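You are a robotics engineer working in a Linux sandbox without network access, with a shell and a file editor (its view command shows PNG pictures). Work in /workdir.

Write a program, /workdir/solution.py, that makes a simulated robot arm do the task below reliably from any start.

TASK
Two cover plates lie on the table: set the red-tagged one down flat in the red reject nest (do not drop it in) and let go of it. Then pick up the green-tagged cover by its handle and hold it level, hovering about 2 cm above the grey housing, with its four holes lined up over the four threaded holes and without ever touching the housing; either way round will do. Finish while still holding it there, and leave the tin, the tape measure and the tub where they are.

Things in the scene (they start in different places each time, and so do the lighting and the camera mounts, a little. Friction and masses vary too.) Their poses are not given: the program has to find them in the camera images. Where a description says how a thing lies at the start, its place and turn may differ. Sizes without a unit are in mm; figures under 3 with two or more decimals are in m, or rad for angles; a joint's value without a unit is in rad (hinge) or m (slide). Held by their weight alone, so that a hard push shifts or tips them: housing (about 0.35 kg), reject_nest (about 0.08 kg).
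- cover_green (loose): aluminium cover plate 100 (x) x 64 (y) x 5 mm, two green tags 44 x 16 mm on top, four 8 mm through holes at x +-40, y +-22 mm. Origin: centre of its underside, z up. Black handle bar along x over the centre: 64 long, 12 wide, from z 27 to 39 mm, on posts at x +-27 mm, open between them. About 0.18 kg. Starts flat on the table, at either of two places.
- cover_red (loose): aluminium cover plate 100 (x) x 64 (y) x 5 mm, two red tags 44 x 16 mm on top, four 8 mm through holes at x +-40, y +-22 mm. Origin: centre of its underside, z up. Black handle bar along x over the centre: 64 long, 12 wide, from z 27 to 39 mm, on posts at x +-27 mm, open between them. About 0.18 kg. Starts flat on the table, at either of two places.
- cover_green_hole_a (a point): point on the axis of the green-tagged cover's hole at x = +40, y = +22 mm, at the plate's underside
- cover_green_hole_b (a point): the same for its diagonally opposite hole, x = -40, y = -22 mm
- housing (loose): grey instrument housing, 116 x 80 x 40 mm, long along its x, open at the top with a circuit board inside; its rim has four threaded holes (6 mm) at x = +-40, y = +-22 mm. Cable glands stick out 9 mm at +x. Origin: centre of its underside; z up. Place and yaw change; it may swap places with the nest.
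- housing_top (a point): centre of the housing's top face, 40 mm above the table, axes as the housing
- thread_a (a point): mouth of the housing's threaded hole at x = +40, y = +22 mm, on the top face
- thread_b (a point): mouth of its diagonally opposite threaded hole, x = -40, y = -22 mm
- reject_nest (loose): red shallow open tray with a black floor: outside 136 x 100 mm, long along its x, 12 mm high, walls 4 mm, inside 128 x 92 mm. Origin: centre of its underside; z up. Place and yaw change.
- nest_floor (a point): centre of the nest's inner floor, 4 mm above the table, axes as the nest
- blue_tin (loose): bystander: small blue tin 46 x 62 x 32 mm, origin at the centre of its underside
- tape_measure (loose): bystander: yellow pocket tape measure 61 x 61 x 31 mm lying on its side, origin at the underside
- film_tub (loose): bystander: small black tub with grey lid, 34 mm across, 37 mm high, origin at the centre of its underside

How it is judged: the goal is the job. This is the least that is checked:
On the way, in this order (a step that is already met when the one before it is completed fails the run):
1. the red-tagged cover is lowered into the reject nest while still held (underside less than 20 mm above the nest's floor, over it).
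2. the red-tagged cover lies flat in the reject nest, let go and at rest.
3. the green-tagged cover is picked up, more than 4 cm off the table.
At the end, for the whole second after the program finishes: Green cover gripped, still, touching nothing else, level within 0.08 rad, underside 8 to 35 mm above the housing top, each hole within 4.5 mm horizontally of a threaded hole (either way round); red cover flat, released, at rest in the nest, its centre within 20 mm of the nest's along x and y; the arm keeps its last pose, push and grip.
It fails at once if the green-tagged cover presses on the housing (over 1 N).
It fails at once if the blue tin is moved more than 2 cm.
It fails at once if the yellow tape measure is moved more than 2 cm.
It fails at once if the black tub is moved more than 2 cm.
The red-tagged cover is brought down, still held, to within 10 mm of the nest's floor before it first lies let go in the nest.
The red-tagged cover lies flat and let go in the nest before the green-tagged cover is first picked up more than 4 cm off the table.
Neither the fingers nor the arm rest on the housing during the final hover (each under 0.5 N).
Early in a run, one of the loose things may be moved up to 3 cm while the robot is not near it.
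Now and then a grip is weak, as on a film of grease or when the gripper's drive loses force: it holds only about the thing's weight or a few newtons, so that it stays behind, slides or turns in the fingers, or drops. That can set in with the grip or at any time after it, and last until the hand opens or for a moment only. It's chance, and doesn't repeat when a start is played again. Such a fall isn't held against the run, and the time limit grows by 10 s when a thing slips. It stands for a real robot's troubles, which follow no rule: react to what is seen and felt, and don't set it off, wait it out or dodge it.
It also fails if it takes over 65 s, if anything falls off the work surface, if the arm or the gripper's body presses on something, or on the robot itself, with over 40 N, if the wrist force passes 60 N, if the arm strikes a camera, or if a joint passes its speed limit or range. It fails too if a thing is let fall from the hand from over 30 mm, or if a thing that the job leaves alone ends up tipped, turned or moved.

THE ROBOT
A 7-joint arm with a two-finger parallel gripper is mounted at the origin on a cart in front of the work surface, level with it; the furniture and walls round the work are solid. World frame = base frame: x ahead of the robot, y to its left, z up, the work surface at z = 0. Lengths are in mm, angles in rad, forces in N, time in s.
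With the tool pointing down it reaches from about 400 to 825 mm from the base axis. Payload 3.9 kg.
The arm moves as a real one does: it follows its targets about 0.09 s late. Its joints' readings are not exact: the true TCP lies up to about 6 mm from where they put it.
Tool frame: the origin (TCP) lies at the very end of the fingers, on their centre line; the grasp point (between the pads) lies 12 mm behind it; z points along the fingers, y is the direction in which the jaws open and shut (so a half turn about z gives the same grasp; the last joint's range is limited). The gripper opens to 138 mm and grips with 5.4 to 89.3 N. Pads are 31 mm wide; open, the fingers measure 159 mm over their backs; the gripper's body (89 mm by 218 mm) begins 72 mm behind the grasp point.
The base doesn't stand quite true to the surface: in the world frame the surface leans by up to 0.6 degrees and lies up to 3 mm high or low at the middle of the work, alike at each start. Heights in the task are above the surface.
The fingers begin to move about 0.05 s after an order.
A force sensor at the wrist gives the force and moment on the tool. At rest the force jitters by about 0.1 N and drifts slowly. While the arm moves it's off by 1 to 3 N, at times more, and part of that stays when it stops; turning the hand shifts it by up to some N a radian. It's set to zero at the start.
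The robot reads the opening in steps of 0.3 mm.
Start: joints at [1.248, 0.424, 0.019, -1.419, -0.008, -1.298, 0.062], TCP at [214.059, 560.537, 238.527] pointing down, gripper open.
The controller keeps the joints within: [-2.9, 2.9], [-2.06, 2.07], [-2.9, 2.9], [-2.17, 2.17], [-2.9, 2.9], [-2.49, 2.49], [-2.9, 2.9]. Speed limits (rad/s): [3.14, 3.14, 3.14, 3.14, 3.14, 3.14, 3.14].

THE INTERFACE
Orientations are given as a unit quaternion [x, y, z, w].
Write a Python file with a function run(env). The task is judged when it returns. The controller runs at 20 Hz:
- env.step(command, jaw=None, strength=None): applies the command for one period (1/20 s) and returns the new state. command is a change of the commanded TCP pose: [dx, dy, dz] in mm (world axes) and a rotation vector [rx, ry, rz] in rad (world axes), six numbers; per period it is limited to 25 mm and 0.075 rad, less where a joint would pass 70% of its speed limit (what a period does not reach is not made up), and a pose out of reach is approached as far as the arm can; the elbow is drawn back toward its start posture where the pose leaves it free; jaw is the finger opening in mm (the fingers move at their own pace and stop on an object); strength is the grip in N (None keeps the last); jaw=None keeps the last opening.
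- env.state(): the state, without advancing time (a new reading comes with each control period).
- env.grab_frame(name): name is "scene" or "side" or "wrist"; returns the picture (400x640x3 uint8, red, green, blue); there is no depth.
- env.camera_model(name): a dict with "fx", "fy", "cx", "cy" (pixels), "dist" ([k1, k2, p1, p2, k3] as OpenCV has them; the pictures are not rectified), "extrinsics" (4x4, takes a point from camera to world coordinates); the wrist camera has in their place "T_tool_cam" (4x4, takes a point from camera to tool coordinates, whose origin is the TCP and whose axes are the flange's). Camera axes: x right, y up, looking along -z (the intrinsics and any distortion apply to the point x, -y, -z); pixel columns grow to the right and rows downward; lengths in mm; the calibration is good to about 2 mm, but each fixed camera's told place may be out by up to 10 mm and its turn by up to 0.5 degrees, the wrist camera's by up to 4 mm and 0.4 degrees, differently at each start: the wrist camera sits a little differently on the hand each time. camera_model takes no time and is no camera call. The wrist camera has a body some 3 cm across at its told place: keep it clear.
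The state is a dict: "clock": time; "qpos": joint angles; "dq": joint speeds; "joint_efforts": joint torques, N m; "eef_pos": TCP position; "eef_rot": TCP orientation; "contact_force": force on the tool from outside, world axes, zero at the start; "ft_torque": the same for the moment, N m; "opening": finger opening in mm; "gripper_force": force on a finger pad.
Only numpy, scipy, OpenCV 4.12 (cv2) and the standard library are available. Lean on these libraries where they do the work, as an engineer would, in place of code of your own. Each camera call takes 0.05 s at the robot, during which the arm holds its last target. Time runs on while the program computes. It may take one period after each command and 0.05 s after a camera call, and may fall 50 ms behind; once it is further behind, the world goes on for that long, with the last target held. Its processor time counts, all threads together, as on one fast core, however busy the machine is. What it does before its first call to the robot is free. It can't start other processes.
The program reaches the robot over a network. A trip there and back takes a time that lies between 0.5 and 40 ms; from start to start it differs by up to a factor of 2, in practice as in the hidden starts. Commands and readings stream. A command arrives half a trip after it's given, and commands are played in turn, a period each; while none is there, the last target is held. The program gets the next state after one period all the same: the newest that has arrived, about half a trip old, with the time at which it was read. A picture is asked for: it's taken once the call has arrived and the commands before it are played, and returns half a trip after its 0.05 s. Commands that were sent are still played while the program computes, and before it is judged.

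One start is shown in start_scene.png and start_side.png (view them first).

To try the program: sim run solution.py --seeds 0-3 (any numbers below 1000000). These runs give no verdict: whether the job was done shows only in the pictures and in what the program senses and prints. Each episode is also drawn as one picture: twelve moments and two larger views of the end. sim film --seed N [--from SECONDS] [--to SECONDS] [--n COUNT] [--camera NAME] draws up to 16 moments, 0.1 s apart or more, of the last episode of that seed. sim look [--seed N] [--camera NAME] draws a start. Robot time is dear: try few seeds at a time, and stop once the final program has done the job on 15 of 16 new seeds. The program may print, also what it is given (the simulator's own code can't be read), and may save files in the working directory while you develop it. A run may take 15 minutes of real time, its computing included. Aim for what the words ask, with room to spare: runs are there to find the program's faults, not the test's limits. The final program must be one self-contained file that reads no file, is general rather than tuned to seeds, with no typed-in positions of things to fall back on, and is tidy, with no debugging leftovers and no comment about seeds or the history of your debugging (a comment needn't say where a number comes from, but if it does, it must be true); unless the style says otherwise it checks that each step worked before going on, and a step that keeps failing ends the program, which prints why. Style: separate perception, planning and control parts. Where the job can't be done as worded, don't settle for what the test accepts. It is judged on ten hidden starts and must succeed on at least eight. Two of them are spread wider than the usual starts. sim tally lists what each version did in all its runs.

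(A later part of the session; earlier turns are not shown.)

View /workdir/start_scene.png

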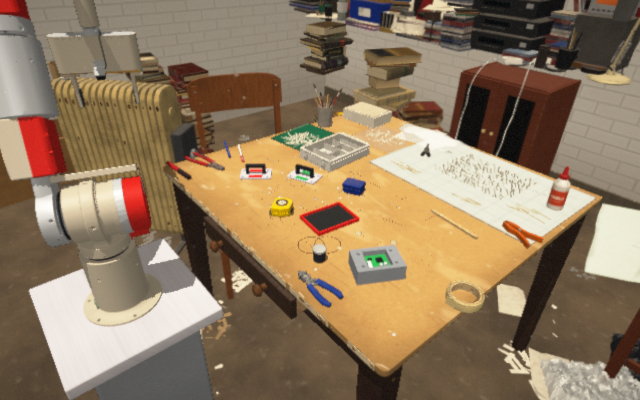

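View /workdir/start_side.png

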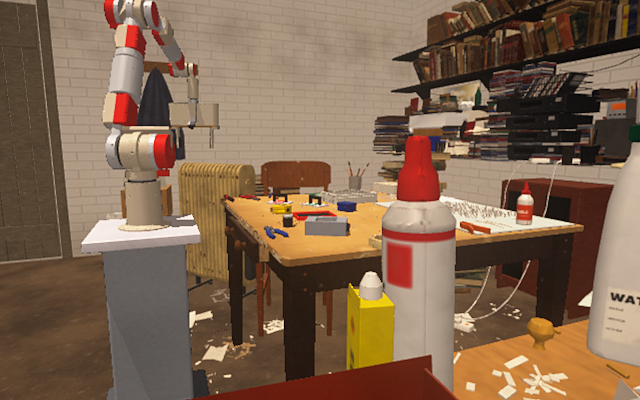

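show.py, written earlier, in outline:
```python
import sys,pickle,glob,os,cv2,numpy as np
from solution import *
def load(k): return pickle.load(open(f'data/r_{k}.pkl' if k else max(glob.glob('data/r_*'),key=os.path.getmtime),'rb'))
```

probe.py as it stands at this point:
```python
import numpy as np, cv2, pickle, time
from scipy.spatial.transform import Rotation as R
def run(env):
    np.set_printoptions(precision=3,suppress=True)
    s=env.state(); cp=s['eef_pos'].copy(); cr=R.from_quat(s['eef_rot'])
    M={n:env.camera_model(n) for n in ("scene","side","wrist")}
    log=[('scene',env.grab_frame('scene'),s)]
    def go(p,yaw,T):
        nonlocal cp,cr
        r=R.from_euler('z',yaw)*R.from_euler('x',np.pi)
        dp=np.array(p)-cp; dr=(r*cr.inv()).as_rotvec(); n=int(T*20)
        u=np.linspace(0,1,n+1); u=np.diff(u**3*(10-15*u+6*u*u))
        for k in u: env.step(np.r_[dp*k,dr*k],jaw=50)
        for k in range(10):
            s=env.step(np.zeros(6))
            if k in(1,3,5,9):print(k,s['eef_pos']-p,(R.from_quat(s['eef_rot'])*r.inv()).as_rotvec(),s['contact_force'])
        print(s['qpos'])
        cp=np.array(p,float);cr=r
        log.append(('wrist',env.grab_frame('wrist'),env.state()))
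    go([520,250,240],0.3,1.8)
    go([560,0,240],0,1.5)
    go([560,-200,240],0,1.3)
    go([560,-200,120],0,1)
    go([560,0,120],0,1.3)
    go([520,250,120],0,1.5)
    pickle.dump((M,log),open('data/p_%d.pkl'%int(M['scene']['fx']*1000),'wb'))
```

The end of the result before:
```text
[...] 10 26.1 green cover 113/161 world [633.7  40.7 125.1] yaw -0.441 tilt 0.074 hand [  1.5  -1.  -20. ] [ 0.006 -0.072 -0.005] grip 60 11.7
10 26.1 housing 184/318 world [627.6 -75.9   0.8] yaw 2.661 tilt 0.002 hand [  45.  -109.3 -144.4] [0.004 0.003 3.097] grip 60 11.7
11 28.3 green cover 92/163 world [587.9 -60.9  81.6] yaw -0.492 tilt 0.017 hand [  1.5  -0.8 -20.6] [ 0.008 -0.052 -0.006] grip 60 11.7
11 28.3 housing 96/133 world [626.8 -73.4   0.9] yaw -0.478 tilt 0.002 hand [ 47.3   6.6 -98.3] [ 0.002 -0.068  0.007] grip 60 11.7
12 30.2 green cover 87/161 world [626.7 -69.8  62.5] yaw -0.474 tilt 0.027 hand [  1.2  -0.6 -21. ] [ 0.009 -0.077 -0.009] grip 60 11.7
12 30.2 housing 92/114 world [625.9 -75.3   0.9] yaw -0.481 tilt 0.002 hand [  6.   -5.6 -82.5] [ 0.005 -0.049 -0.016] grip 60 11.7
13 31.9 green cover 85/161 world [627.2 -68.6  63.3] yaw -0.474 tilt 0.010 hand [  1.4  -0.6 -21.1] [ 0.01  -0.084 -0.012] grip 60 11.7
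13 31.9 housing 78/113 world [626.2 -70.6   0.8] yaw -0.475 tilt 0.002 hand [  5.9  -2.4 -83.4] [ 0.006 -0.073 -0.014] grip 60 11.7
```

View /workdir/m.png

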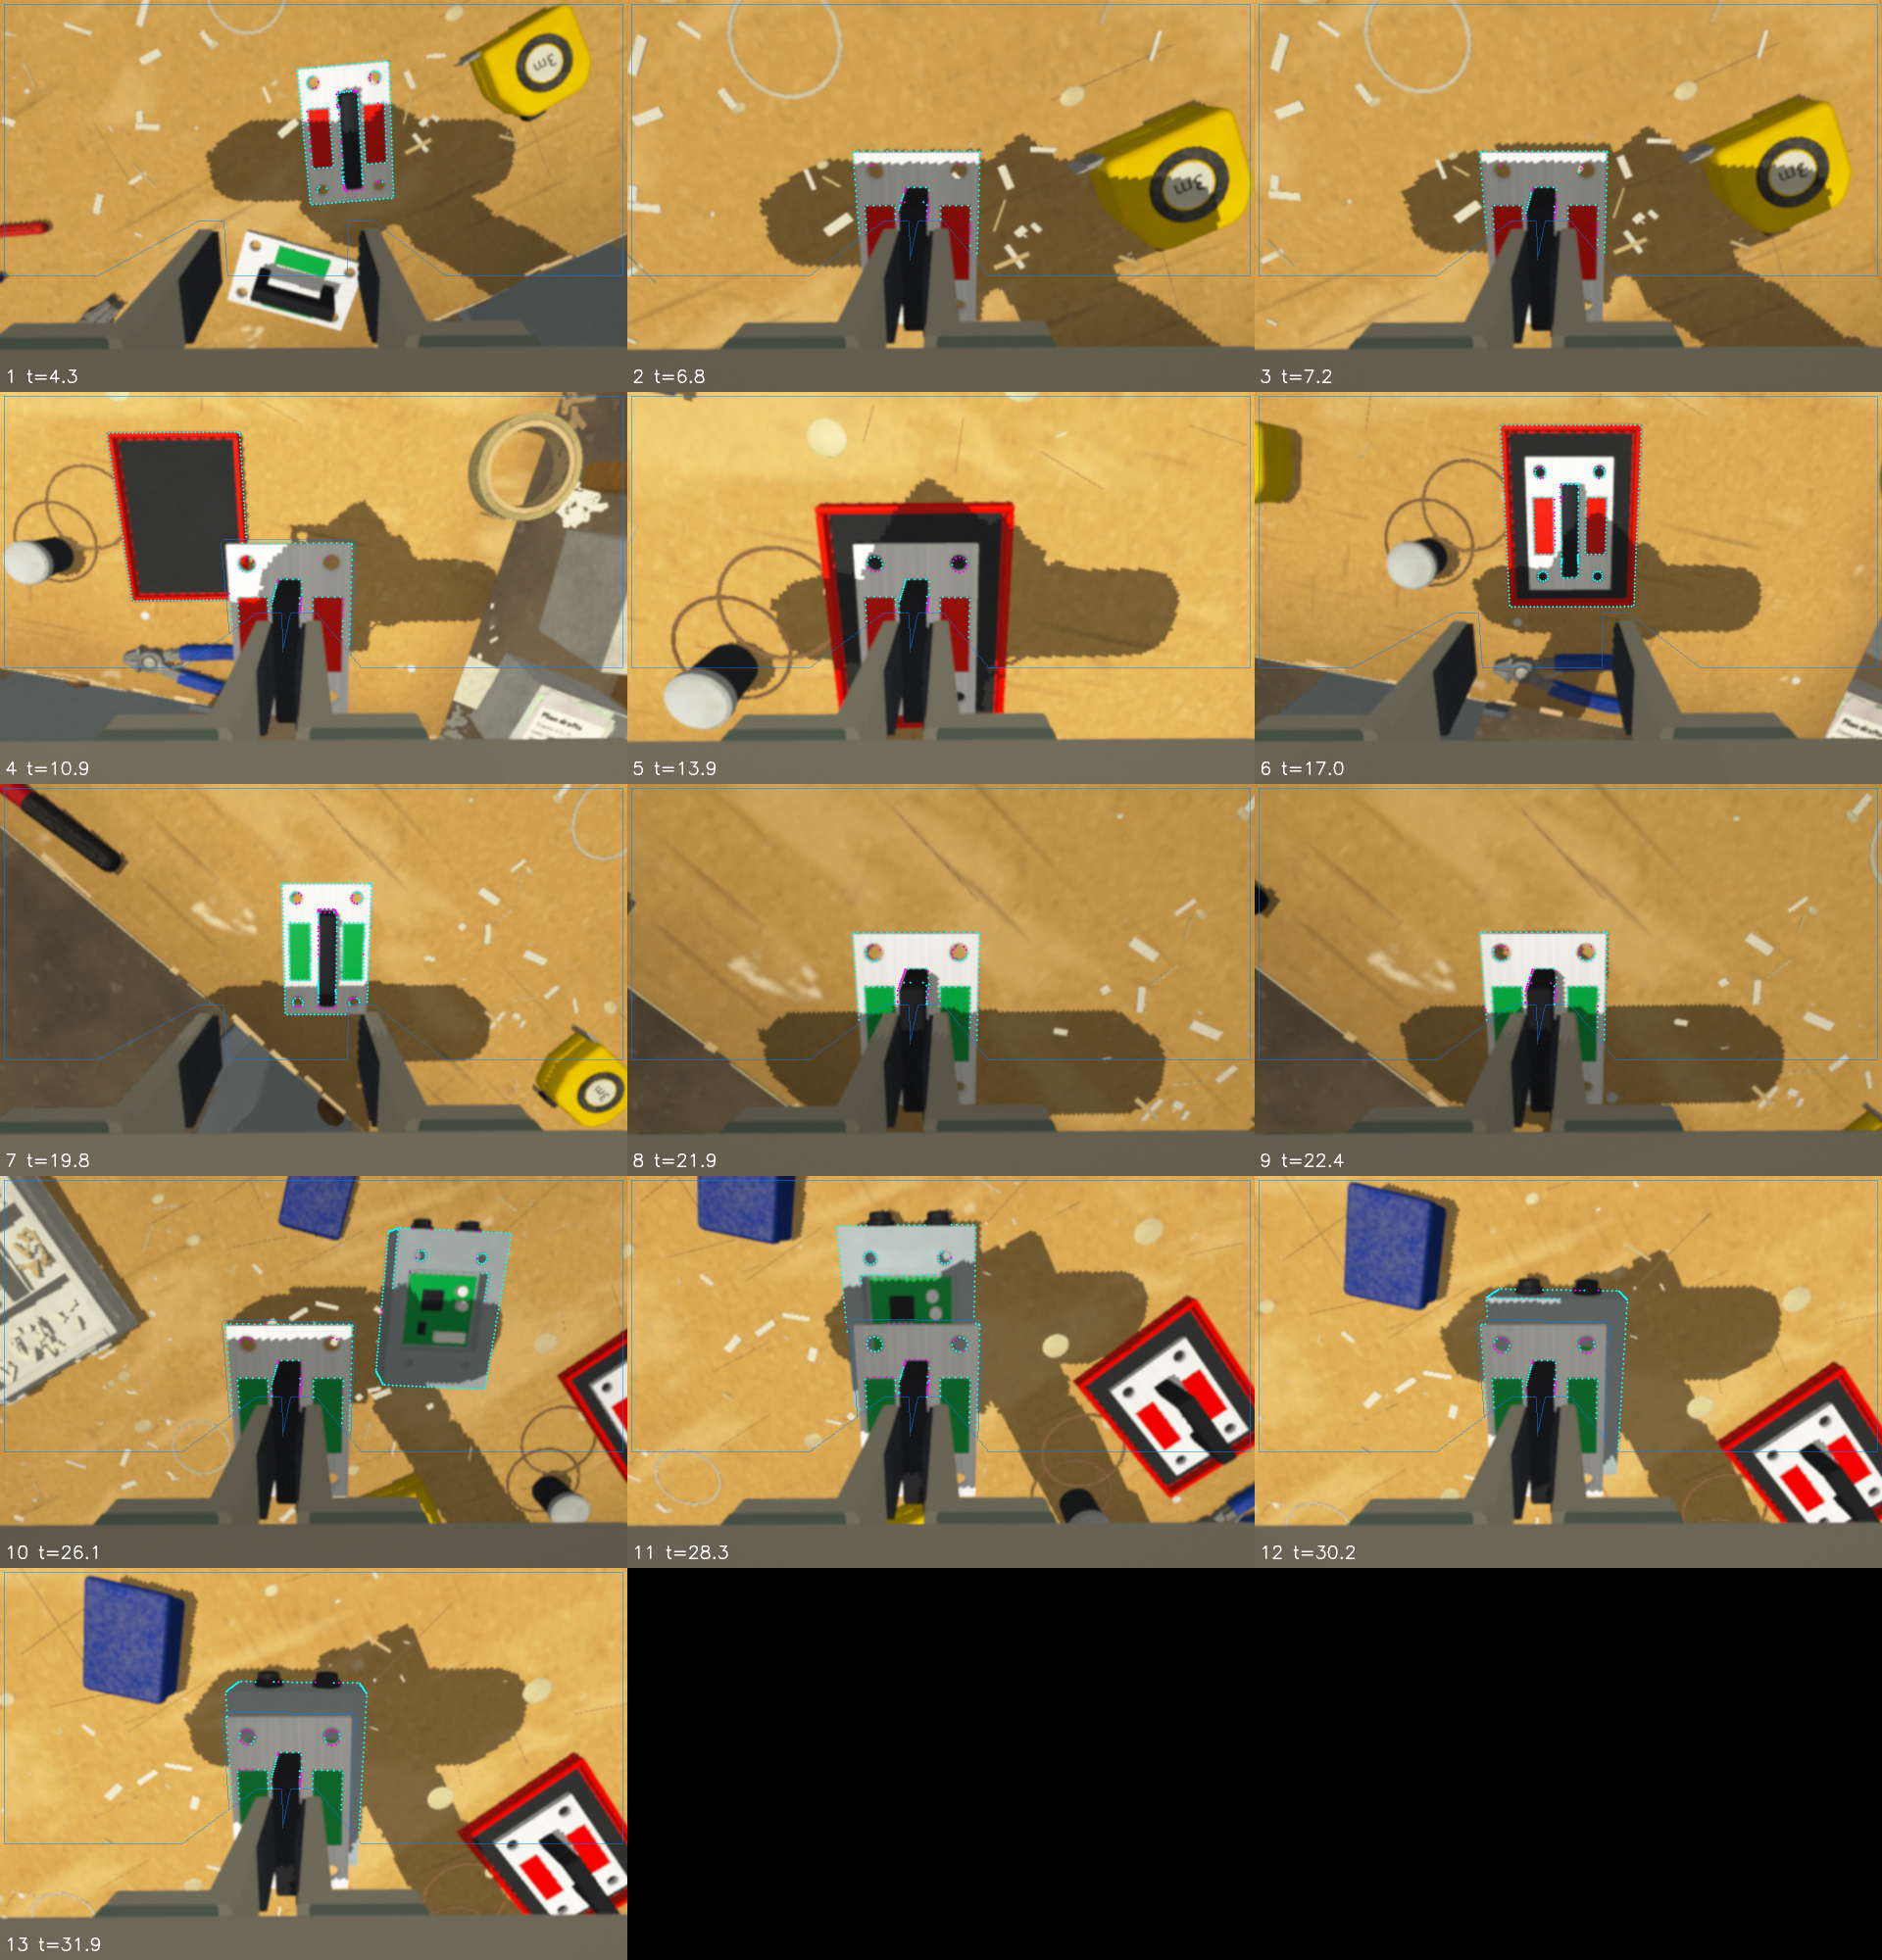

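```bash
cd /workdir; cat > tr.py <<'E'
from show import *
L=load(sys.argv[1]);a,b=map(float,sys.argv[2:4]);c=np.array([214.059,560.537,238.527])
for cmd,j,s in L['states']:
    c=c+cmd[:3]
    if a<s['clock']<b: print(f"{s['clock']:.2f}",c.round(1),s['eef_pos'].round(1),s['contact_force'].round(1),f"{s['gripper_force']:.1f} {s['opening']:.1f}",s['qpos'][[0,2,3,6]])
E
python3 tr.py 97443 24.8 32; python3 show.py 97443 1 2 8 13 >/dev/null; python3 -c "
from show import *
L=load(97443);I=[]
for i,(x,y) in((1,(270,50)),(2,(210,140)),(8,(210,140)),(8,(210,220))):
    I.append(cv2.resize(L['frames'][i][1][y:y+150,x:x+170,::-1],None,fx=5,fy=5,interpolation=cv2.INTER_CUBIC))
cv2.imwrite('t.png',np.vstack([np.hstack(I[:2]),np.hstack(I[2:])]))"
```

View /workdir/t.png

```text
24.84 [629.6  50.7 145.6] [632.   49.4 144.1] [ 1.7 -1.5 -2.8] 60.0 11.7 [ 0.256 -0.207 -1.413  0.458]
24.89 [629.6  50.7 145.8] [632.2  50.7 143.9] [ 1.  -1.4 -2.4] 60.0 11.7 [ 0.256 -0.202 -1.413  0.46 ]
24.94 [629.5  50.4 146. ] [632.3  52.  143.5] [ 1.  -1.2 -2.8] 60.0 11.7 [ 0.255 -0.198 -1.413  0.462]
24.99 [629.4  49.9 146.4] [632.3  53.3 143.2] [ 0.4 -2.4 -2.5] 60.0 11.7 [ 0.255 -0.194 -1.413  0.463]
25.04 [629.3  49.1 146.7] [632.4  54.6 143. ] [ 1.3 -2.1 -3. ] 60.0 11.7 [ 0.255 -0.189 -1.413  0.465]
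25.09 [629.2  48.1 147.1] [632.6  55.3 143.1] [ 0.9  0.9 -3.6] 60.0 11.7 [ 0.252 -0.185 -1.413  0.467]
25.14 [629.   46.9 147.5] [633.1  53.  144.3] [ 0.6 -1.7 -2.3] 60.0 11.7 [ 0.247 -0.182 -1.413  0.468]
25.19 [628.7  46.2 147.6] [633.6  49.8 145.7] [ 1.7 -2.8 -1.8] 60.0 11.7 [ 0.242 -0.18  -1.414  0.47 ]
25.24 [628.4  46.1 147.5] [633.1  47.1 146.4] [ 1.7 -3.3 -1.5] 60.0 11.7 [ 0.236 -0.177 -1.417  0.471]
25.29 [628.1  46.6 147.2] [632.3  44.9 146.6] [ 1.1 -1.9 -2.1] 60.0 11.7 [ 0.231 -0.174 -1.419  0.473]
25.34 [628.   47.5 146.9] [631.4  43.  146.5] [-0.1 -2.  -2.1] 60.0 11.7 [ 0.226 -0.17  -1.422  0.475]
25.39 [628.1  48.8 146.6] [630.6  41.5 146.3] [ 0.6 -1.7 -2.2] 60.0 11.7 [ 0.221 -0.166 -1.424  0.477]
25.44 [628.3  50.3 146.3] [629.9  40.2 146.1] [ 0.9 -2.8 -2.7] 60.0 11.7 [ 0.217 -0.163 -1.425  0.479]
25.49 [628.7  52.2 146.1] [629.3  41.1 145.9] [ 1.5 -2.8 -1.9] 60.0 11.7 [ 0.217 -0.159 -1.426  0.481]
25.54 [629.2  53.8 145.9] [629.6  45.  145.5] [ 1.2 -1.6 -3. ] 60.0 11.7 [ 0.218 -0.153 -1.427  0.482]
25.59 [629.7  54.7 145.8] [630.5  48.5 145.2] [ 2.1 -2.3 -2.9] 60.0 11.7 [ 0.221 -0.149 -1.427  0.484]
25.64 [629.9  54.9 145.8] [631.   51.7 145.1] [ 0.5 -1.6 -2.6] 60.0 11.7 [ 0.223 -0.145 -1.427  0.486]
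25.69 [630.1  54.5 145.7] [631.2  54.9 145.1] [-0.5 -1.7 -1.9] 60.0 11.7 [ 0.226 -0.141 -1.427  0.488]
25.74 [630.2  53.3 145.7] [631.3  58.1 145. ] [ 0.2 -0.5 -1.3] 60.0 11.7 [ 0.228 -0.138 -1.427  0.489]
25.79 [630.3  51.6 145.7] [631.4  59.3 144.9] [ 0.8  0.8 -2.5] 60.0 11.7 [ 0.227 -0.134 -1.427  0.49 ]
25.84 [630.4  49.6 145.8] [631.7  56.8 144.9] [ 1.1 -1.3 -1.9] 60.0 11.7 [ 0.223 -0.132 -1.428  0.492]
25.89 [630.4  48.1 145.8] [631.9  53.  145. ] [ 0.8 -1.4 -2.4] 60.0 11.7 [ 0.218 -0.131 -1.428  0.493]
25.94 [630.4  47.4 145.8] [632.2  49.8 145.1] [ 1.3 -1.9 -2.1] 60.0 11.7 [ 0.213 -0.13  -1.428  0.494]
25.99 [630.3  47.3 145.8] [632.4  47.1 145.1] [ 0.1 -1.8 -1.8] 60.0 11.7 [ 0.207 -0.128 -1.429  0.495]
26.04 [630.2  47.8 145.8] [632.6  44.8 145.1] [ 0.6 -2.6 -2.3] 60.0 11.7 [ 0.202 -0.125 -1.429  0.497]
26.16 [630.1  47.6 145.7] [632.8  40.4 145. ] [ 2.  -3.6 -3.4] 60.0 11.7 [ 0.192 -0.121 -1.43   0.499]
26.21 [629.6  46.1 145. ] [632.6  40.4 145.1] [ 0.7 -3.1 -2.6] 60.0 11.7 [ 0.191 -0.119 -1.43   0.499]
26.26 [628.4  42.6 143.6] [632.3  42.2 144.8] [ 1.1 -1.5 -1.9] 60.0 11.7 [ 0.192 -0.117 -1.431  0.499]
26.31 [626.3  36.9 141.2] [631.6  43.9 143.9] [ 1.4 -1.3 -2.2] 60.0 11.7 [ 0.192 -0.114 -1.434  0.499]
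26.36 [623.4  29.  137.8] [630.5  45.5 142.2] [ 0.9  0.1 -1.5] 60.0 11.7 [ 0.191 -0.111 -1.439  0.492]
26.41 [619.6  19.2 133.6] [629.3  41.5 139.5] [ 2.2  1.2 -1.5] 60.0 11.7 [ 0.182 -0.107 -1.446  0.483]
26.46 [615.1   8.1 128.8] [627.1  30.3 136.2] [ 2.8 -1.  -1.3] 60.0 11.7 [ 0.166 -0.108 -1.454  0.471]
26.51 [610.   -3.4 123.6] [622.4  17.4 132.3] [ 1.6 -1.1 -1.4] 60.0 11.7 [ 0.146 -0.108 -1.466  0.457]
26.56 [604.8 -14.8 118.5] [617.9   5.4 127.6] [ 1.9 -1.9 -2.8] 60.0 11.7 [ 0.126 -0.108 -1.478  0.442]
26.61 [599.6 -25.3 113.7] [613.1  -6.4 123.2] [ 0.3  0.1 -0.5] 60.0 11.7 [ 0.106 -0.108 -1.49   0.425]
26.66 [595.  -34.4 109.5] [608.  -18.2 119.1] [ 0.8  1.1 -1.2] 60.0 11.7 [ 0.086 -0.108 -1.502  0.409]
26.71 [591.2 -41.5 106.1] [603.1 -29.6 115. ] [-0.1 -1.6 -3.3] 60.0 11.7 [ 0.066 -0.108 -1.514  0.394]
26.76 [588.4 -46.6 103.6] [598.4 -40.9 111.8] [-0.6 -3.3 -4. ] 60.0 11.7 [ 0.046 -0.108 -1.523  0.382]
26.81 [586.7 -49.6 102.2] [594.5 -51.8 109.2] [-0.8 -5.1 -4.2] 60.0 11.7 [ 0.029 -0.109 -1.531  0.373]
26.86 [586.  -50.9 101.6] [590.6 -59.8 107.8] [-2.4 -4.7 -2.8] 60.0 11.7 [ 0.02  -0.113 -1.536  0.367]
26.91 [585.9 -51.1 101.5] [588.5 -62.3 106.9] [-0.5 -3.4 -2.2] 60.0 11.7 [ 0.014 -0.113 -1.539  0.363]
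26.96 [585.9 -51.1 101.5] [588.3 -60.9 105.4] [-0.4 -5.2 -1.6] 60.0 11.7 [ 0.012 -0.108 -1.541  0.362]
27.01 [585.9 -51.1 101.5] [589.6 -55.2 103.9] [-0.3 -5.8 -1.4] 60.0 11.7 [ 0.011 -0.097 -1.541  0.362]
27.06 [585.9 -51.1 101.5] [590.2 -49.  102.8] [ 2.  -3.4 -2.3] 60.0 11.7 [ 0.017 -0.093 -1.542  0.361]
27.11 [585.5 -52.1 101.1] [590.1 -43.1 102.3] [ 1.7  0.9 -2.7] 60.0 11.7 [ 0.023 -0.089 -1.543  0.361]
27.16 [585.1 -54.3 100.8] [590.7 -42.  101.7] [ 2.  -0.1 -2.3] 60.0 11.7 [ 0.022 -0.086 -1.542  0.362]
27.21 [584.6 -56.7 100.6] [589.6 -46.2 101.1] [-0.9 -2.4 -2. ] 60.0 11.7 [ 0.017 -0.087 -1.543  0.364]
27.26 [584.4 -58.3 100.6] [589.2 -50.5 100.5] [ 1.9 -1.4 -2.9] 60.0 11.7 [ 0.011 -0.087 -1.543  0.365]
27.31 [584.2 -59.  100.6] [588.4 -54.4 100. ] [ 1.5 -1.5 -3.9] 60.0 11.7 [ 0.006 -0.087 -1.544  0.367]
27.36 [584.2 -58.9 100.8] [587.7 -57.9  99.8] [ 0.5 -1.3 -3.1] 60.0 11.7 [ 0.001 -0.087 -1.544  0.369]
27.41 [584.3 -58.1 101. ] [587.  -61.2  99.9] [ 0.7 -2.  -2.4] 60.0 11.7 [-0.004 -0.087 -1.544  0.37 ]
27.46 [584.5 -56.7 101.2] [586.4 -64.   99.8] [ 0.7 -1.7 -1.8] 60.0 11.7 [-0.009 -0.086 -1.545  0.371]
27.51 [584.9 -54.7 101.4] [586.  -65.6  99.6] [ 1.  -4.4 -1.9] 60.0 11.7 [-0.01  -0.086 -1.545  0.373]
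27.56 [585.4 -52.4 101.6] [586.3 -62.6  99.4] [ 0.7 -1.1 -2.5] 60.0 11.7 [-0.009 -0.082 -1.545  0.374]
27.61 [585.8 -50.7 101.9] [586.7 -59.1  98.9] [ 1.7 -1.5 -1.9] 60.0 11.7 [-0.007 -0.078 -1.546  0.375]
27.66 [586.1 -49.7 102.3] [586.9 -55.6  98.6] [ 0.6 -1.1 -2.2] 60.0 11.7 [-0.004 -0.074 -1.546  0.376]
27.71 [586.4 -49.4 102.7] [587.3 -52.5  98.3] [ 0.7 -1.4 -2. ] 60.0 11.7 [-0.001 -0.071 -1.546  0.377]
27.76 [586.6 -49.7 103.2] [587.4 -49.4  98.1] [ 0.6 -1.  -1.7] 60.0 11.7 [ 0.002 -0.069 -1.547  0.377]
27.81 [586.7 -50.6 103.8] [587.6 -46.5  98.1] [ 1.5 -0.3 -2.3] 60.0 11.7 [ 0.005 -0.066 -1.547  0.377]
27.86 [586.9 -52.1 104.3] [587.9 -45.7  98.8] [ 0.9 -0.6 -2.7] 60.0 11.7 [ 0.005 -0.065 -1.547  0.378]
27.91 [587.  -53.8 104.7] [587.9 -47.8 100.1] [ 2.  -2.3 -2.6] 60.0 11.7 [ 0.002 -0.064 -1.548  0.378]
27.96 [587.  -55.  104.8] [588.2 -50.6 101.3] [ 1.2 -2.  -2.6] 60.0 11.7 [-0.002 -0.065 -1.548  0.379]
28.01 [587.  -55.7 104.7] [588.6 -53.1 102.2] [ 1.5 -1.6 -2.3] 60.0 11.7 [-0.005 -0.065 -1.548  0.379]
28.06 [587.  -55.9 104.5] [588.7 -55.  102.8] [ 1.3 -2.  -1.5] 60.0 11.7 [-0.009 -0.063 -1.548  0.38 ]
28.11 [586.9 -55.7 104.1] [588.8 -56.6 103.1] [ 1.  -1.9 -2.3] 60.0 11.7 [-0.013 -0.062 -1.548  0.381]
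28.16 [586.8 -55.2 103.6] [588.7 -57.8 103. ] [ 1.4 -1.7 -2.6] 60.0 11.7 [-0.016 -0.061 -1.549  0.381]
28.21 [586.7 -54.5 103.2] [588.6 -58.7 102.7] [ 0.6 -1.2 -2.3] 60.0 11.7 [-0.019 -0.059 -1.549  0.382]
28.26 [586.7 -53.5 102.8] [588.4 -59.4 102.5] [ 0.2 -1.6 -2.8] 60.0 11.7 [-0.022 -0.057 -1.549  0.383]
28.38 [587.  -53.6 102.6] [588.2 -60.2 102.1] [ 1.1 -2.6 -2.3] 60.0 11.7 [-0.025 -0.054 -1.55   0.384]
28.43 [588.9 -54.2 101.6] [588.4 -59.4 102.2] [ 0.3 -1.8 -1.7] 60.0 11.7 [-0.025 -0.053 -1.55   0.385]
28.48 [593.  -55.5  99.5] [588.7 -58.5 102. ] [ 0.5 -2.2 -2.7] 60.0 11.7 [-0.024 -0.051 -1.55   0.385]
28.52 [598.9 -57.5  96.4] [589.1 -57.7 101.7] [-0.5 -2.2 -2.1] 60.0 11.7 [-0.024 -0.049 -1.549  0.385]
28.57 [606.  -59.8  92.8] [590.5 -56.8 100.4] [-3.2 -1.5  0. ] 60.0 11.7 [-0.023 -0.047 -1.541  0.385]
28.62 [613.  -62.2  89.1] [597.3 -56.   96.8] [-0.4 -2.1 -3. ] 60.0 11.7 [-0.023 -0.043 -1.529  0.384]
28.68 [618.9 -64.2  86.1] [607.3 -55.2  93. ] [ 0.4 -1.1 -0.6] 60.0 11.7 [-0.023 -0.039 -1.513  0.382]
28.73 [623.  -65.6  84. ] [617.  -57.   89.3] [ 2.9  0.4 -1.3] 60.0 11.7 [-0.028 -0.035 -1.496  0.38 ]
28.77 [624.9 -66.2  83. ] [621.9 -61.1  86.2] [ 0.1 -1.9 -1.7] 60.0 11.7 [-0.033 -0.033 -1.483  0.379]
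28.82 [625.2 -66.4  82.8] [625.  -64.7  83.6] [ 1.5 -3.4 -3.7] 60.0 11.7 [-0.039 -0.031 -1.475  0.378]
28.88 [625.2 -66.4  82.8] [626.4 -67.9  82.3] [ 0.  -2.6 -3.3] 60.0 11.7 [-0.045 -0.03  -1.471  0.378]
28.93 [625.2 -66.4  82.8] [626.9 -70.9  82.1] [ 1.6 -1.6 -2.4] 60.0 11.7 [-0.05  -0.029 -1.469  0.378]
28.98 [625.2 -66.4  82.8] [627.1 -73.7  82.2] [ 2.3 -2.8 -2. ] 60.0 11.7 [-0.054 -0.028 -1.469  0.379]
29.02 [625.2 -66.1  82.9] [627.1 -73.7  82.3] [ 1.1 -1.9 -1.5] 60.0 11.7 [-0.054 -0.027 -1.468  0.379]
29.07 [625.2 -65.8  82.9] [627.3 -71.5  82.2] [ 1.6 -1.4 -2.3] 60.0 11.7 [-0.053 -0.025 -1.468  0.379]
29.12 [625.1 -65.9  83. ] [627.4 -69.5  82.1] [ 2.  -1.7 -2.3] 60.0 11.7 [-0.051 -0.023 -1.468  0.38 ]
29.18 [625.  -66.5  83.1] [627.5 -67.5  82.1] [ 1.3 -2.6 -2.3] 60.0 11.7 [-0.049 -0.022 -1.468  0.381]
29.23 [624.9 -67.5  83.2] [627.7 -65.6  82.1] [ 0.8 -2.6 -2.5] 60.0 11.7 [-0.047 -0.021 -1.468  0.382]
29.27 [624.8 -68.8  83.2] [627.7 -63.9  82.1] [ 0.6 -1.9 -2.2] 60.0 11.7 [-0.045 -0.02  -1.468  0.383]
29.32 [624.6 -70.4  83.3] [627.9 -63.   82. ] [ 1.8  0.7 -1.8] 60.0 11.7 [-0.045 -0.019 -1.468  0.383]
29.38 [624.5 -72.3  83.4] [627.6 -65.3  81.9] [ 0.3 -1.  -2.2] 60.0 11.7 [-0.048 -0.019 -1.468  0.383]
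29.43 [624.3 -73.7  83.5] [627.3 -68.9  82.1] [ 0.8 -2.3 -1.2] 60.0 11.7 [-0.053 -0.019 -1.468  0.383]
29.48 [624.3 -74.4  83.6] [627.1 -71.9  82.1] [ 1.6 -1.3 -2.5] 60.0 11.7 [-0.057 -0.019 -1.468  0.384]
29.52 [624.3 -74.4  83.7] [626.6 -74.6  82. ] [-0.2 -0.1 -3.3] 60.0 11.7 [-0.061 -0.019 -1.468  0.384]
29.57 [624.3 -74.   83.8] [626.4 -77.   82.1] [ 0.5 -1.6 -2.7] 60.0 11.7 [-0.065 -0.019 -1.468  0.385]
29.62 [624.5 -73.   83.9] [626.1 -79.2  82.2] [ 0.  -1.2 -3.2] 60.0 11.7 [-0.069 -0.019 -1.468  0.385]
29.68 [624.6 -71.6  83.9] [626.  -80.8  82. ] [ 0.9 -1.6 -3. ] 60.0 11.7 [-0.072 -0.018 -1.468  0.386]
29.73 [624.8 -69.9  84.1] [625.8 -81.3  82. ] [-0.3 -3.8 -2.7] 60.0 11.7 [-0.072 -0.017 -1.468  0.387]
29.77 [625.  -68.1  84.1] [626.7 -78.6  82. ] [ 1.  -1.1 -1.4] 60.0 11.7 [-0.07  -0.015 -1.468  0.387]
29.82 [625.1 -66.8  84.2] [626.9 -75.4  81.7] [ 0.9  0.1 -2.3] 60.0 11.7 [-0.068 -0.012 -1.468  0.388]
29.88 [625.1 -66.2  84.4] [627.5 -72.4  81.6] [ 1.3 -1.1 -3.3] 60.0 11.7 [-0.065 -0.01  -1.468  0.388]
29.93 [625.  -66.2  84.6] [628.2 -69.7  81.7] [ 1.9 -1.  -3.3] 60.0 11.7 [-0.061 -0.009 -1.468  0.389]
29.98 [624.8 -66.7  84.8] [628.7 -67.   81.9] [ 1.4 -0.5 -3.5] 60.0 11.7 [-0.058 -0.008 -1.468  0.389]
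30.02 [624.4 -67.7  84.9] [629.5 -64.5  82.8] [ 0.5 -1.8 -2.4] 60.0 11.7 [-0.054 -0.007 -1.468  0.389]
30.07 [623.9 -69.3  84.8] [630.  -62.2  83.6] [ 2.2  2.2 -2. ] 60.0 11.7 [-0.052 -0.005 -1.468  0.389]
30.12 [623.3 -71.3  84.6] [629.1 -63.6  83.8] [ 0.5 -0.8 -1.2] 60.0 11.7 [-0.054 -0.006 -1.47   0.389]
30.18 [622.9 -73.   84.3] [627.9 -66.3  83.7] [ 1.1 -2.4 -1.2] 60.0 11.7 [-0.057 -0.006 -1.472  0.39 ]
30.28 [622.8 -73.5  84.3] [626.4 -71.   83.4] [ 1.5 -1.5 -2.4] 60.0 11.7 [-0.064 -0.006 -1.474  0.39 ]
30.33 [622.5 -75.7  84.1] [626.2 -72.7  83.4] [ 0.9 -1.9 -2.3] 60.0 11.7 [-0.067 -0.006 -1.474  0.39 ]
30.38 [622.1 -78.8  83.8] [625.2 -74.3  83.5] [ 3.6 -1.2 -2.8] 60.0 11.7 [-0.07  -0.006 -1.474  0.39 ]
30.43 [621.8 -80.9  83.6] [621.4 -75.8  84.2] [ 0.3 -0.8 -3.9] 60.0 11.7 [-0.075 -0.004 -1.472  0.389]
30.48 [621.7 -81.4  83.5] [618.7 -79.7  85.3] [-2.1 -0.7 -0.5] 60.0 11.7 [-0.082 -0.003 -1.464  0.387]
30.53 [621.7 -81.4  83.5] [619.9 -84.1  85.4] [ 0.1 -2.1 -1.1] 60.0 11.7 [-0.09  -0.002 -1.459  0.386]
30.58 [621.7 -81.4  83.5] [623.  -88.6  85.2] [ 4.9 -3.7 -3.7] 60.0 11.7 [-0.097 -0.001 -1.455  0.386]
30.63 [621.7 -81.4  83.5] [622.8 -92.4  85.5] [ 0.2 -5.2 -2.8] 60.0 11.7 [-0.102 -0.003 -1.453  0.386]
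30.68 [622.5 -77.9  83. ] [621.7 -92.9  85.3] [-0.9 -3.5 -1.2] 60.0 11.7 [-0.101 -0.004 -1.453  0.387]
30.73 [623.5 -74.2  82.5] [622.4 -90.3  84.4] [-0.8 -2.8 -1.8] 60.0 11.7 [-0.1   -0.    -1.451  0.388]
30.78 [624.4 -71.1  82.2] [624.  -84.6  83.4] [-0.1 -1.9 -2.9] 60.0 11.7 [-0.098  0.006 -1.45   0.388]
30.83 [625.  -69.2  82.1] [625.6 -77.9  82.4] [ 2.4 -1.2 -3. ] 60.0 11.7 [-0.091  0.011 -1.448  0.388]
30.88 [625.2 -68.5  82.2] [626.7 -71.5  81.8] [ 0.8 -1.1 -2.6] 60.0 11.7 [-0.084  0.014 -1.447  0.388]
30.93 [625.2 -69.2  82.4] [627.6 -65.5  81.5] [ 0.7 -2.3 -1.5] 60.0 11.7 [-0.076  0.015 -1.447  0.388]
30.98 [625.  -71.   82.7] [628.3 -61.7  81.4] [ 1.6  2.6 -2.4] 60.0 11.7 [-0.073  0.018 -1.446  0.387]
31.03 [624.7 -73.6  83. ] [628.1 -64.1  81.6] [ 0.7 -0.8 -3.2] 60.0 11.7 [-0.075  0.017 -1.446  0.388]
31.08 [624.5 -75.8  83.2] [627.8 -67.5  81.7] [ 1.  -1.8 -1.7] 60.0 11.7 [-0.079  0.017 -1.446  0.388]
31.13 [624.3 -77.2  83.5] [627.5 -70.2  81.6] [ 1.2 -2.6 -2.2] 60.0 11.7 [-0.083  0.017 -1.446  0.389]
31.18 [624.1 -78.1  83.7] [627.1 -72.8  81.7] [ 0.7 -1.6 -2.4] 60.0 11.7 [-0.085  0.016 -1.446  0.389]
31.23 [624.  -78.5  84. ] [627.  -75.2  81.9] [ 1.9 -1.  -2.4] 60.0 11.7 [-0.088  0.015 -1.446  0.39 ]
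31.28 [624.  -78.4  84.2] [626.6 -77.2  81.8] [ 0.7 -0.6 -3.1] 60.0 11.7 [-0.09   0.014 -1.446  0.39 ]
31.33 [624.  -77.9  84.4] [626.4 -78.9  81.9] [ 0.9 -1.7 -2. ] 60.0 11.7 [-0.092  0.014 -1.446  0.391]
31.38 [624.1 -77.1  84.6] [626.3 -80.2  82. ] [ 0.7 -1.7 -2.5] 60.0 11.7 [-0.094  0.014 -1.446  0.391]
31.43 [624.2 -76.   84.7] [626.1 -81.3  81.9] [ 0.8 -2.3 -2.1] 60.0 11.7 [-0.096  0.014 -1.446  0.392]
31.48 [624.4 -74.7  84.9] [626.  -82.1  81.9] [ 0.3 -1.7 -1.9] 60.0 11.7 [-0.097  0.014 -1.446  0.392]
31.53 [624.5 -73.2  85.1] [626.1 -82.8  81.9] [ 1.1 -2.7 -1.9] 60.0 11.7 [-0.097  0.013 -1.446  0.392]
31.58 [624.7 -71.6  85.3] [626.5 -81.9  81.9] [ 0.4 -2.3 -2.6] 60.0 11.7 [-0.096  0.014 -1.446  0.393]
31.63 [624.7 -70.1  85.5] [626.9 -80.   82.2] [ 0.7 -0.5 -2.5] 60.0 11.7 [-0.093  0.014 -1.446  0.393]
31.68 [624.7 -69.1  85.7] [627.6 -77.9  83.1] [ 1.1 -0.9 -2.5] 60.0 11.7 [-0.091  0.015 -1.446  0.393]
31.73 [624.5 -68.4  85.6] [628.5 -75.7  84.1] [ 1.1 -0.9 -1.3] 60.0 11.7 [-0.088  0.016 -1.446  0.393]
31.78 [624.2 -68.3  85.3] [628.8 -73.3  84.8] [ 2.4 -1.2 -2.1] 60.0 11.7 [-0.086  0.018 -1.447  0.393]
31.83 [623.8 -68.5  85. ] [628.2 -70.8  84.8] [ 1.  -0.7 -2.4] 60.0 11.7 [-0.084  0.019 -1.448  0.393]
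```

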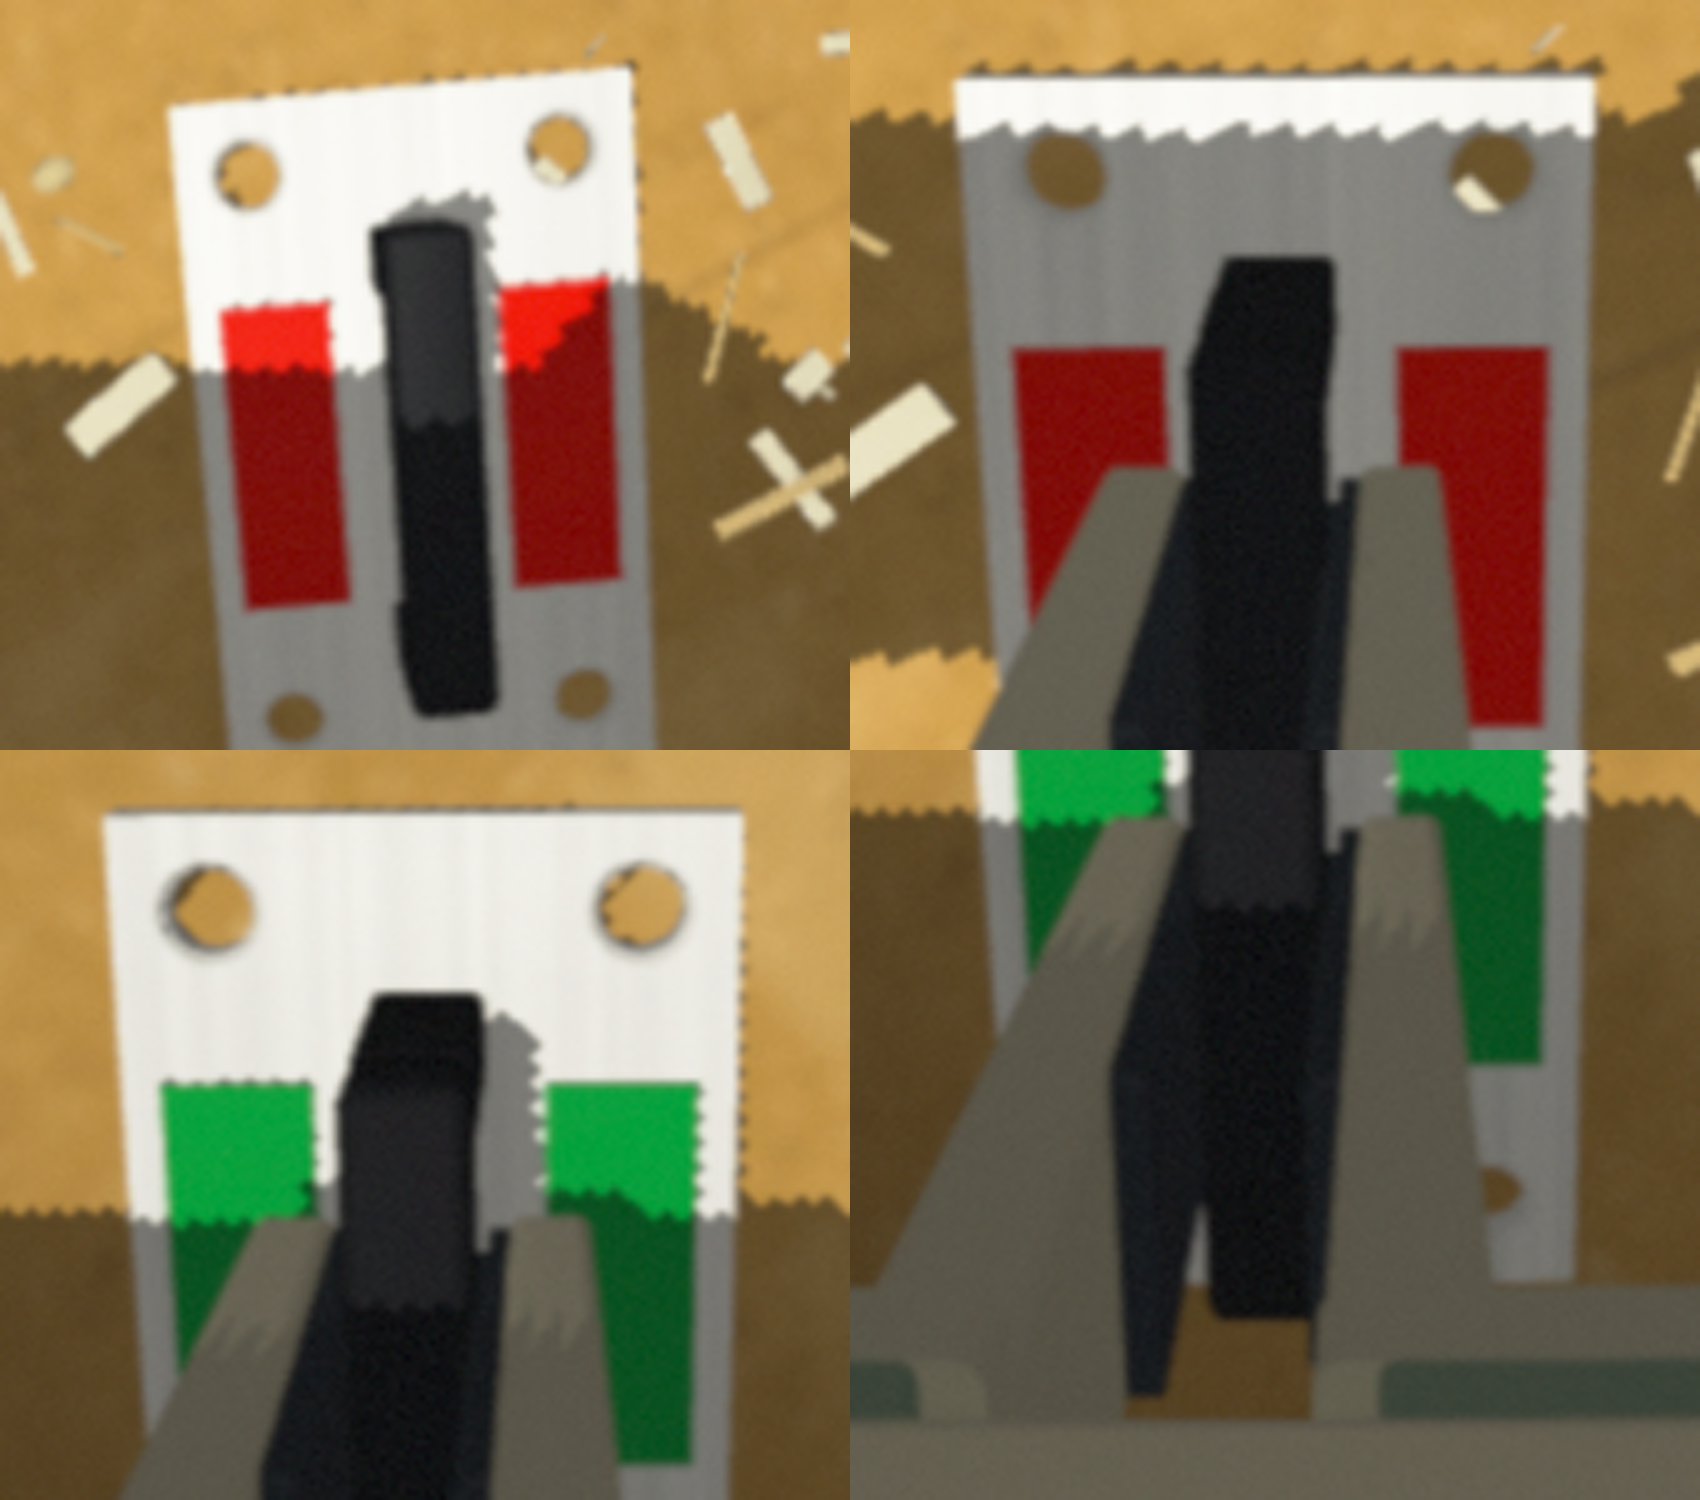

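```bash
cd /workdir; cat > probe.py <<'E'
import numpy as np
from scipy.spatial.transform import Rotation as R
def run(env):
    np.set_printoptions(precision=1,suppress=True,linewidth=150)
    cp=np.array([214.059,560.537,238.527]);s=env.state()
    for k in range(31):
        if k%3==0:print(k,s['eef_pos']-cp,R.from_quat(s['eef_rot']).as_euler('xyz')*1000)
        s=env.step(np.zeros(6))
    cr=R.from_quat(s['eef_rot'])
    def go(p,yaw,T,W):
        nonlocal cp,cr
        r=R.from_euler('z',yaw)*R.from_euler('x',np.pi)
        dp=np.array(p)-cp; dr=(r*cr.inv()).as_rotvec(); n=int(T*20)
        u=np.linspace(0,1,n+1); u=np.diff(u**3*(10-15*u+6*u*u))
        for k in u: env.step(np.r_[dp*k,dr*k],jaw=50)
        print('go',p);E=[]
        for k in range(W):
            s=env.step(np.zeros(6))
            if k%3==0:E.append(np.r_[s['eef_pos']-p,s['qpos'][2]*100])
        print(np.array(E).T)
        cp=np.array(p,float);cr=r
    go([620,50,145],-.4,2.4,66)
    go([610,-60,110],-.4,1.2,45)
    go([612,-58,110],-.4,.3,36)
    go([611,-59,110],-.4,.3,36)
E
sim run probe.py --seeds 1
```

```text
seed 1: ran (16.21 s)
  peaks (forces smoothed over 0.04 s; joint_speed as a share of its limit): {'wrist_N': 2.3, 'joint_speed': 0.25}
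  printed:
    0 [-7.3  3.7 -6.6] [-3134.3     7.7  1217.9]
    3 [-7.2  4.  -6.2] [-3134.3     7.1  1217.9]
    6 [-7.2  4.1 -6.2] [-3134.3     6.8  1218. ]
    9 [-7.2  4.1 -6.3] [-3134.3     6.9  1218. ]
    12 [-7.2  4.  -6.3] [-3134.3     7.   1218. ]
    15 [-7.2  4.  -6.3] [-3134.3     7.   1217.9]
    18 [-7.2  4.  -6.4] [-3134.2     7.1  1218. ]
    21 [-7.2  4.  -6.4] [-3134.2     7.1  1217.9]
    24 [-7.2  4.  -6.4] [-3134.2     7.1  1218. ]
    27 [-7.2  4.  -6.4] [-3134.2     7.1  1218. ]
    30 [-7.2  4.  -6.3] [-3134.3     7.1  1217.9]
    go [620, 50, 145]
    [[ -2.5  -2.1  -1.4   0.3  -0.8  -1.9  -1.9  -1.8  -1.8  -1.8  -1.8  -1.8  -1.8  -1.8  -1.7  -1.8  -1.7  -1.7  -1.7  -1.8  -1.7  -1.7]
     [  0.7   3.    5.4   8.    4.3   2.    1.8   1.9   2.2   2.5   3.    2.4   2.3   2.2   2.2   2.2   2.2   2.2   2.2   2.2   2.2   2.2]
     [  1.   -0.6  -2.1  -0.2   0.4   0.6   0.5   0.5   0.5   0.4   0.4   0.4   0.4   0.4   0.4   0.4   0.4   0.4   0.4   0.4   0.4   0.4]
     [-30.8 -29.  -27.4 -25.9 -24.5 -23.1 -21.8 -20.6 -19.4 -18.3 -17.3 -16.3 -15.4 -14.5 -13.6 -12.9 -12.1 -11.4 -10.7 -10.1  -9.5  -8.9]]
    go [610, -60, 110]
    [[-1.7 -1.3 -1.5 -2.  -1.9 -2.  -2.1 -2.1 -2.1 -1.9 -1.9 -1.8 -1.7 -1.7 -1.7]
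     [ 2.7  7.   5.8  3.   2.2  2.   2.   2.2  2.5  2.7  2.3  2.2  2.2  2.2  2.2]
     [ 0.9  0.5  0.1 -0.2 -0.5 -0.8 -1.2 -1.4 -1.7 -0.9 -0.1  0.3  0.4  0.4  0.4]
     [-6.6 -6.3 -6.  -5.7 -5.4 -5.1 -4.8 -4.6 -4.3 -4.1 -3.9 -3.6 -3.4 -3.3 -3.1]]
    go [612, -58, 110]
    [[-3.3 -3.5 -3.5 -2.6 -2.  -1.7 -1.6 -1.5 -1.5 -1.4 -1.4 -1.3]
     [ 1.6  2.2  2.7  2.4  2.3  2.2  2.2  2.2  2.2  2.2  2.2  2.2]
     [ 0.3  0.2  0.2  0.8  1.1  1.1  1.1  1.1  1.   1.   1.   0.9]
     [-2.5 -2.4 -2.2 -2.1 -2.  -1.9 -1.8 -1.7 -1.6 -1.5 -1.4 -1.3]]
    go [611, -59, 110]
    [[-0.3 -0.2 -0.3 -1.6 -1.8 -2.  -1.9 -1.9 -2.  -1.9 -1.7 -1.7]
     [ 2.1  2.1  2.1  2.2  2.2  2.2  2.2  2.2  2.2  2.2  2.2  2.2]
     [ 0.9  0.8  0.7 -0.2 -0.5 -0.7 -0.8 -0.8 -0.9 -0.1  0.3  0.4]
     [-1.1 -1.1 -1.  -0.9 -0.9 -0.8 -0.8 -0.7 -0.7 -0.7 -0.6 -0.6]]
seed 1 drawn, picture: /workdir/pics/film_4_1.png
1 run
```

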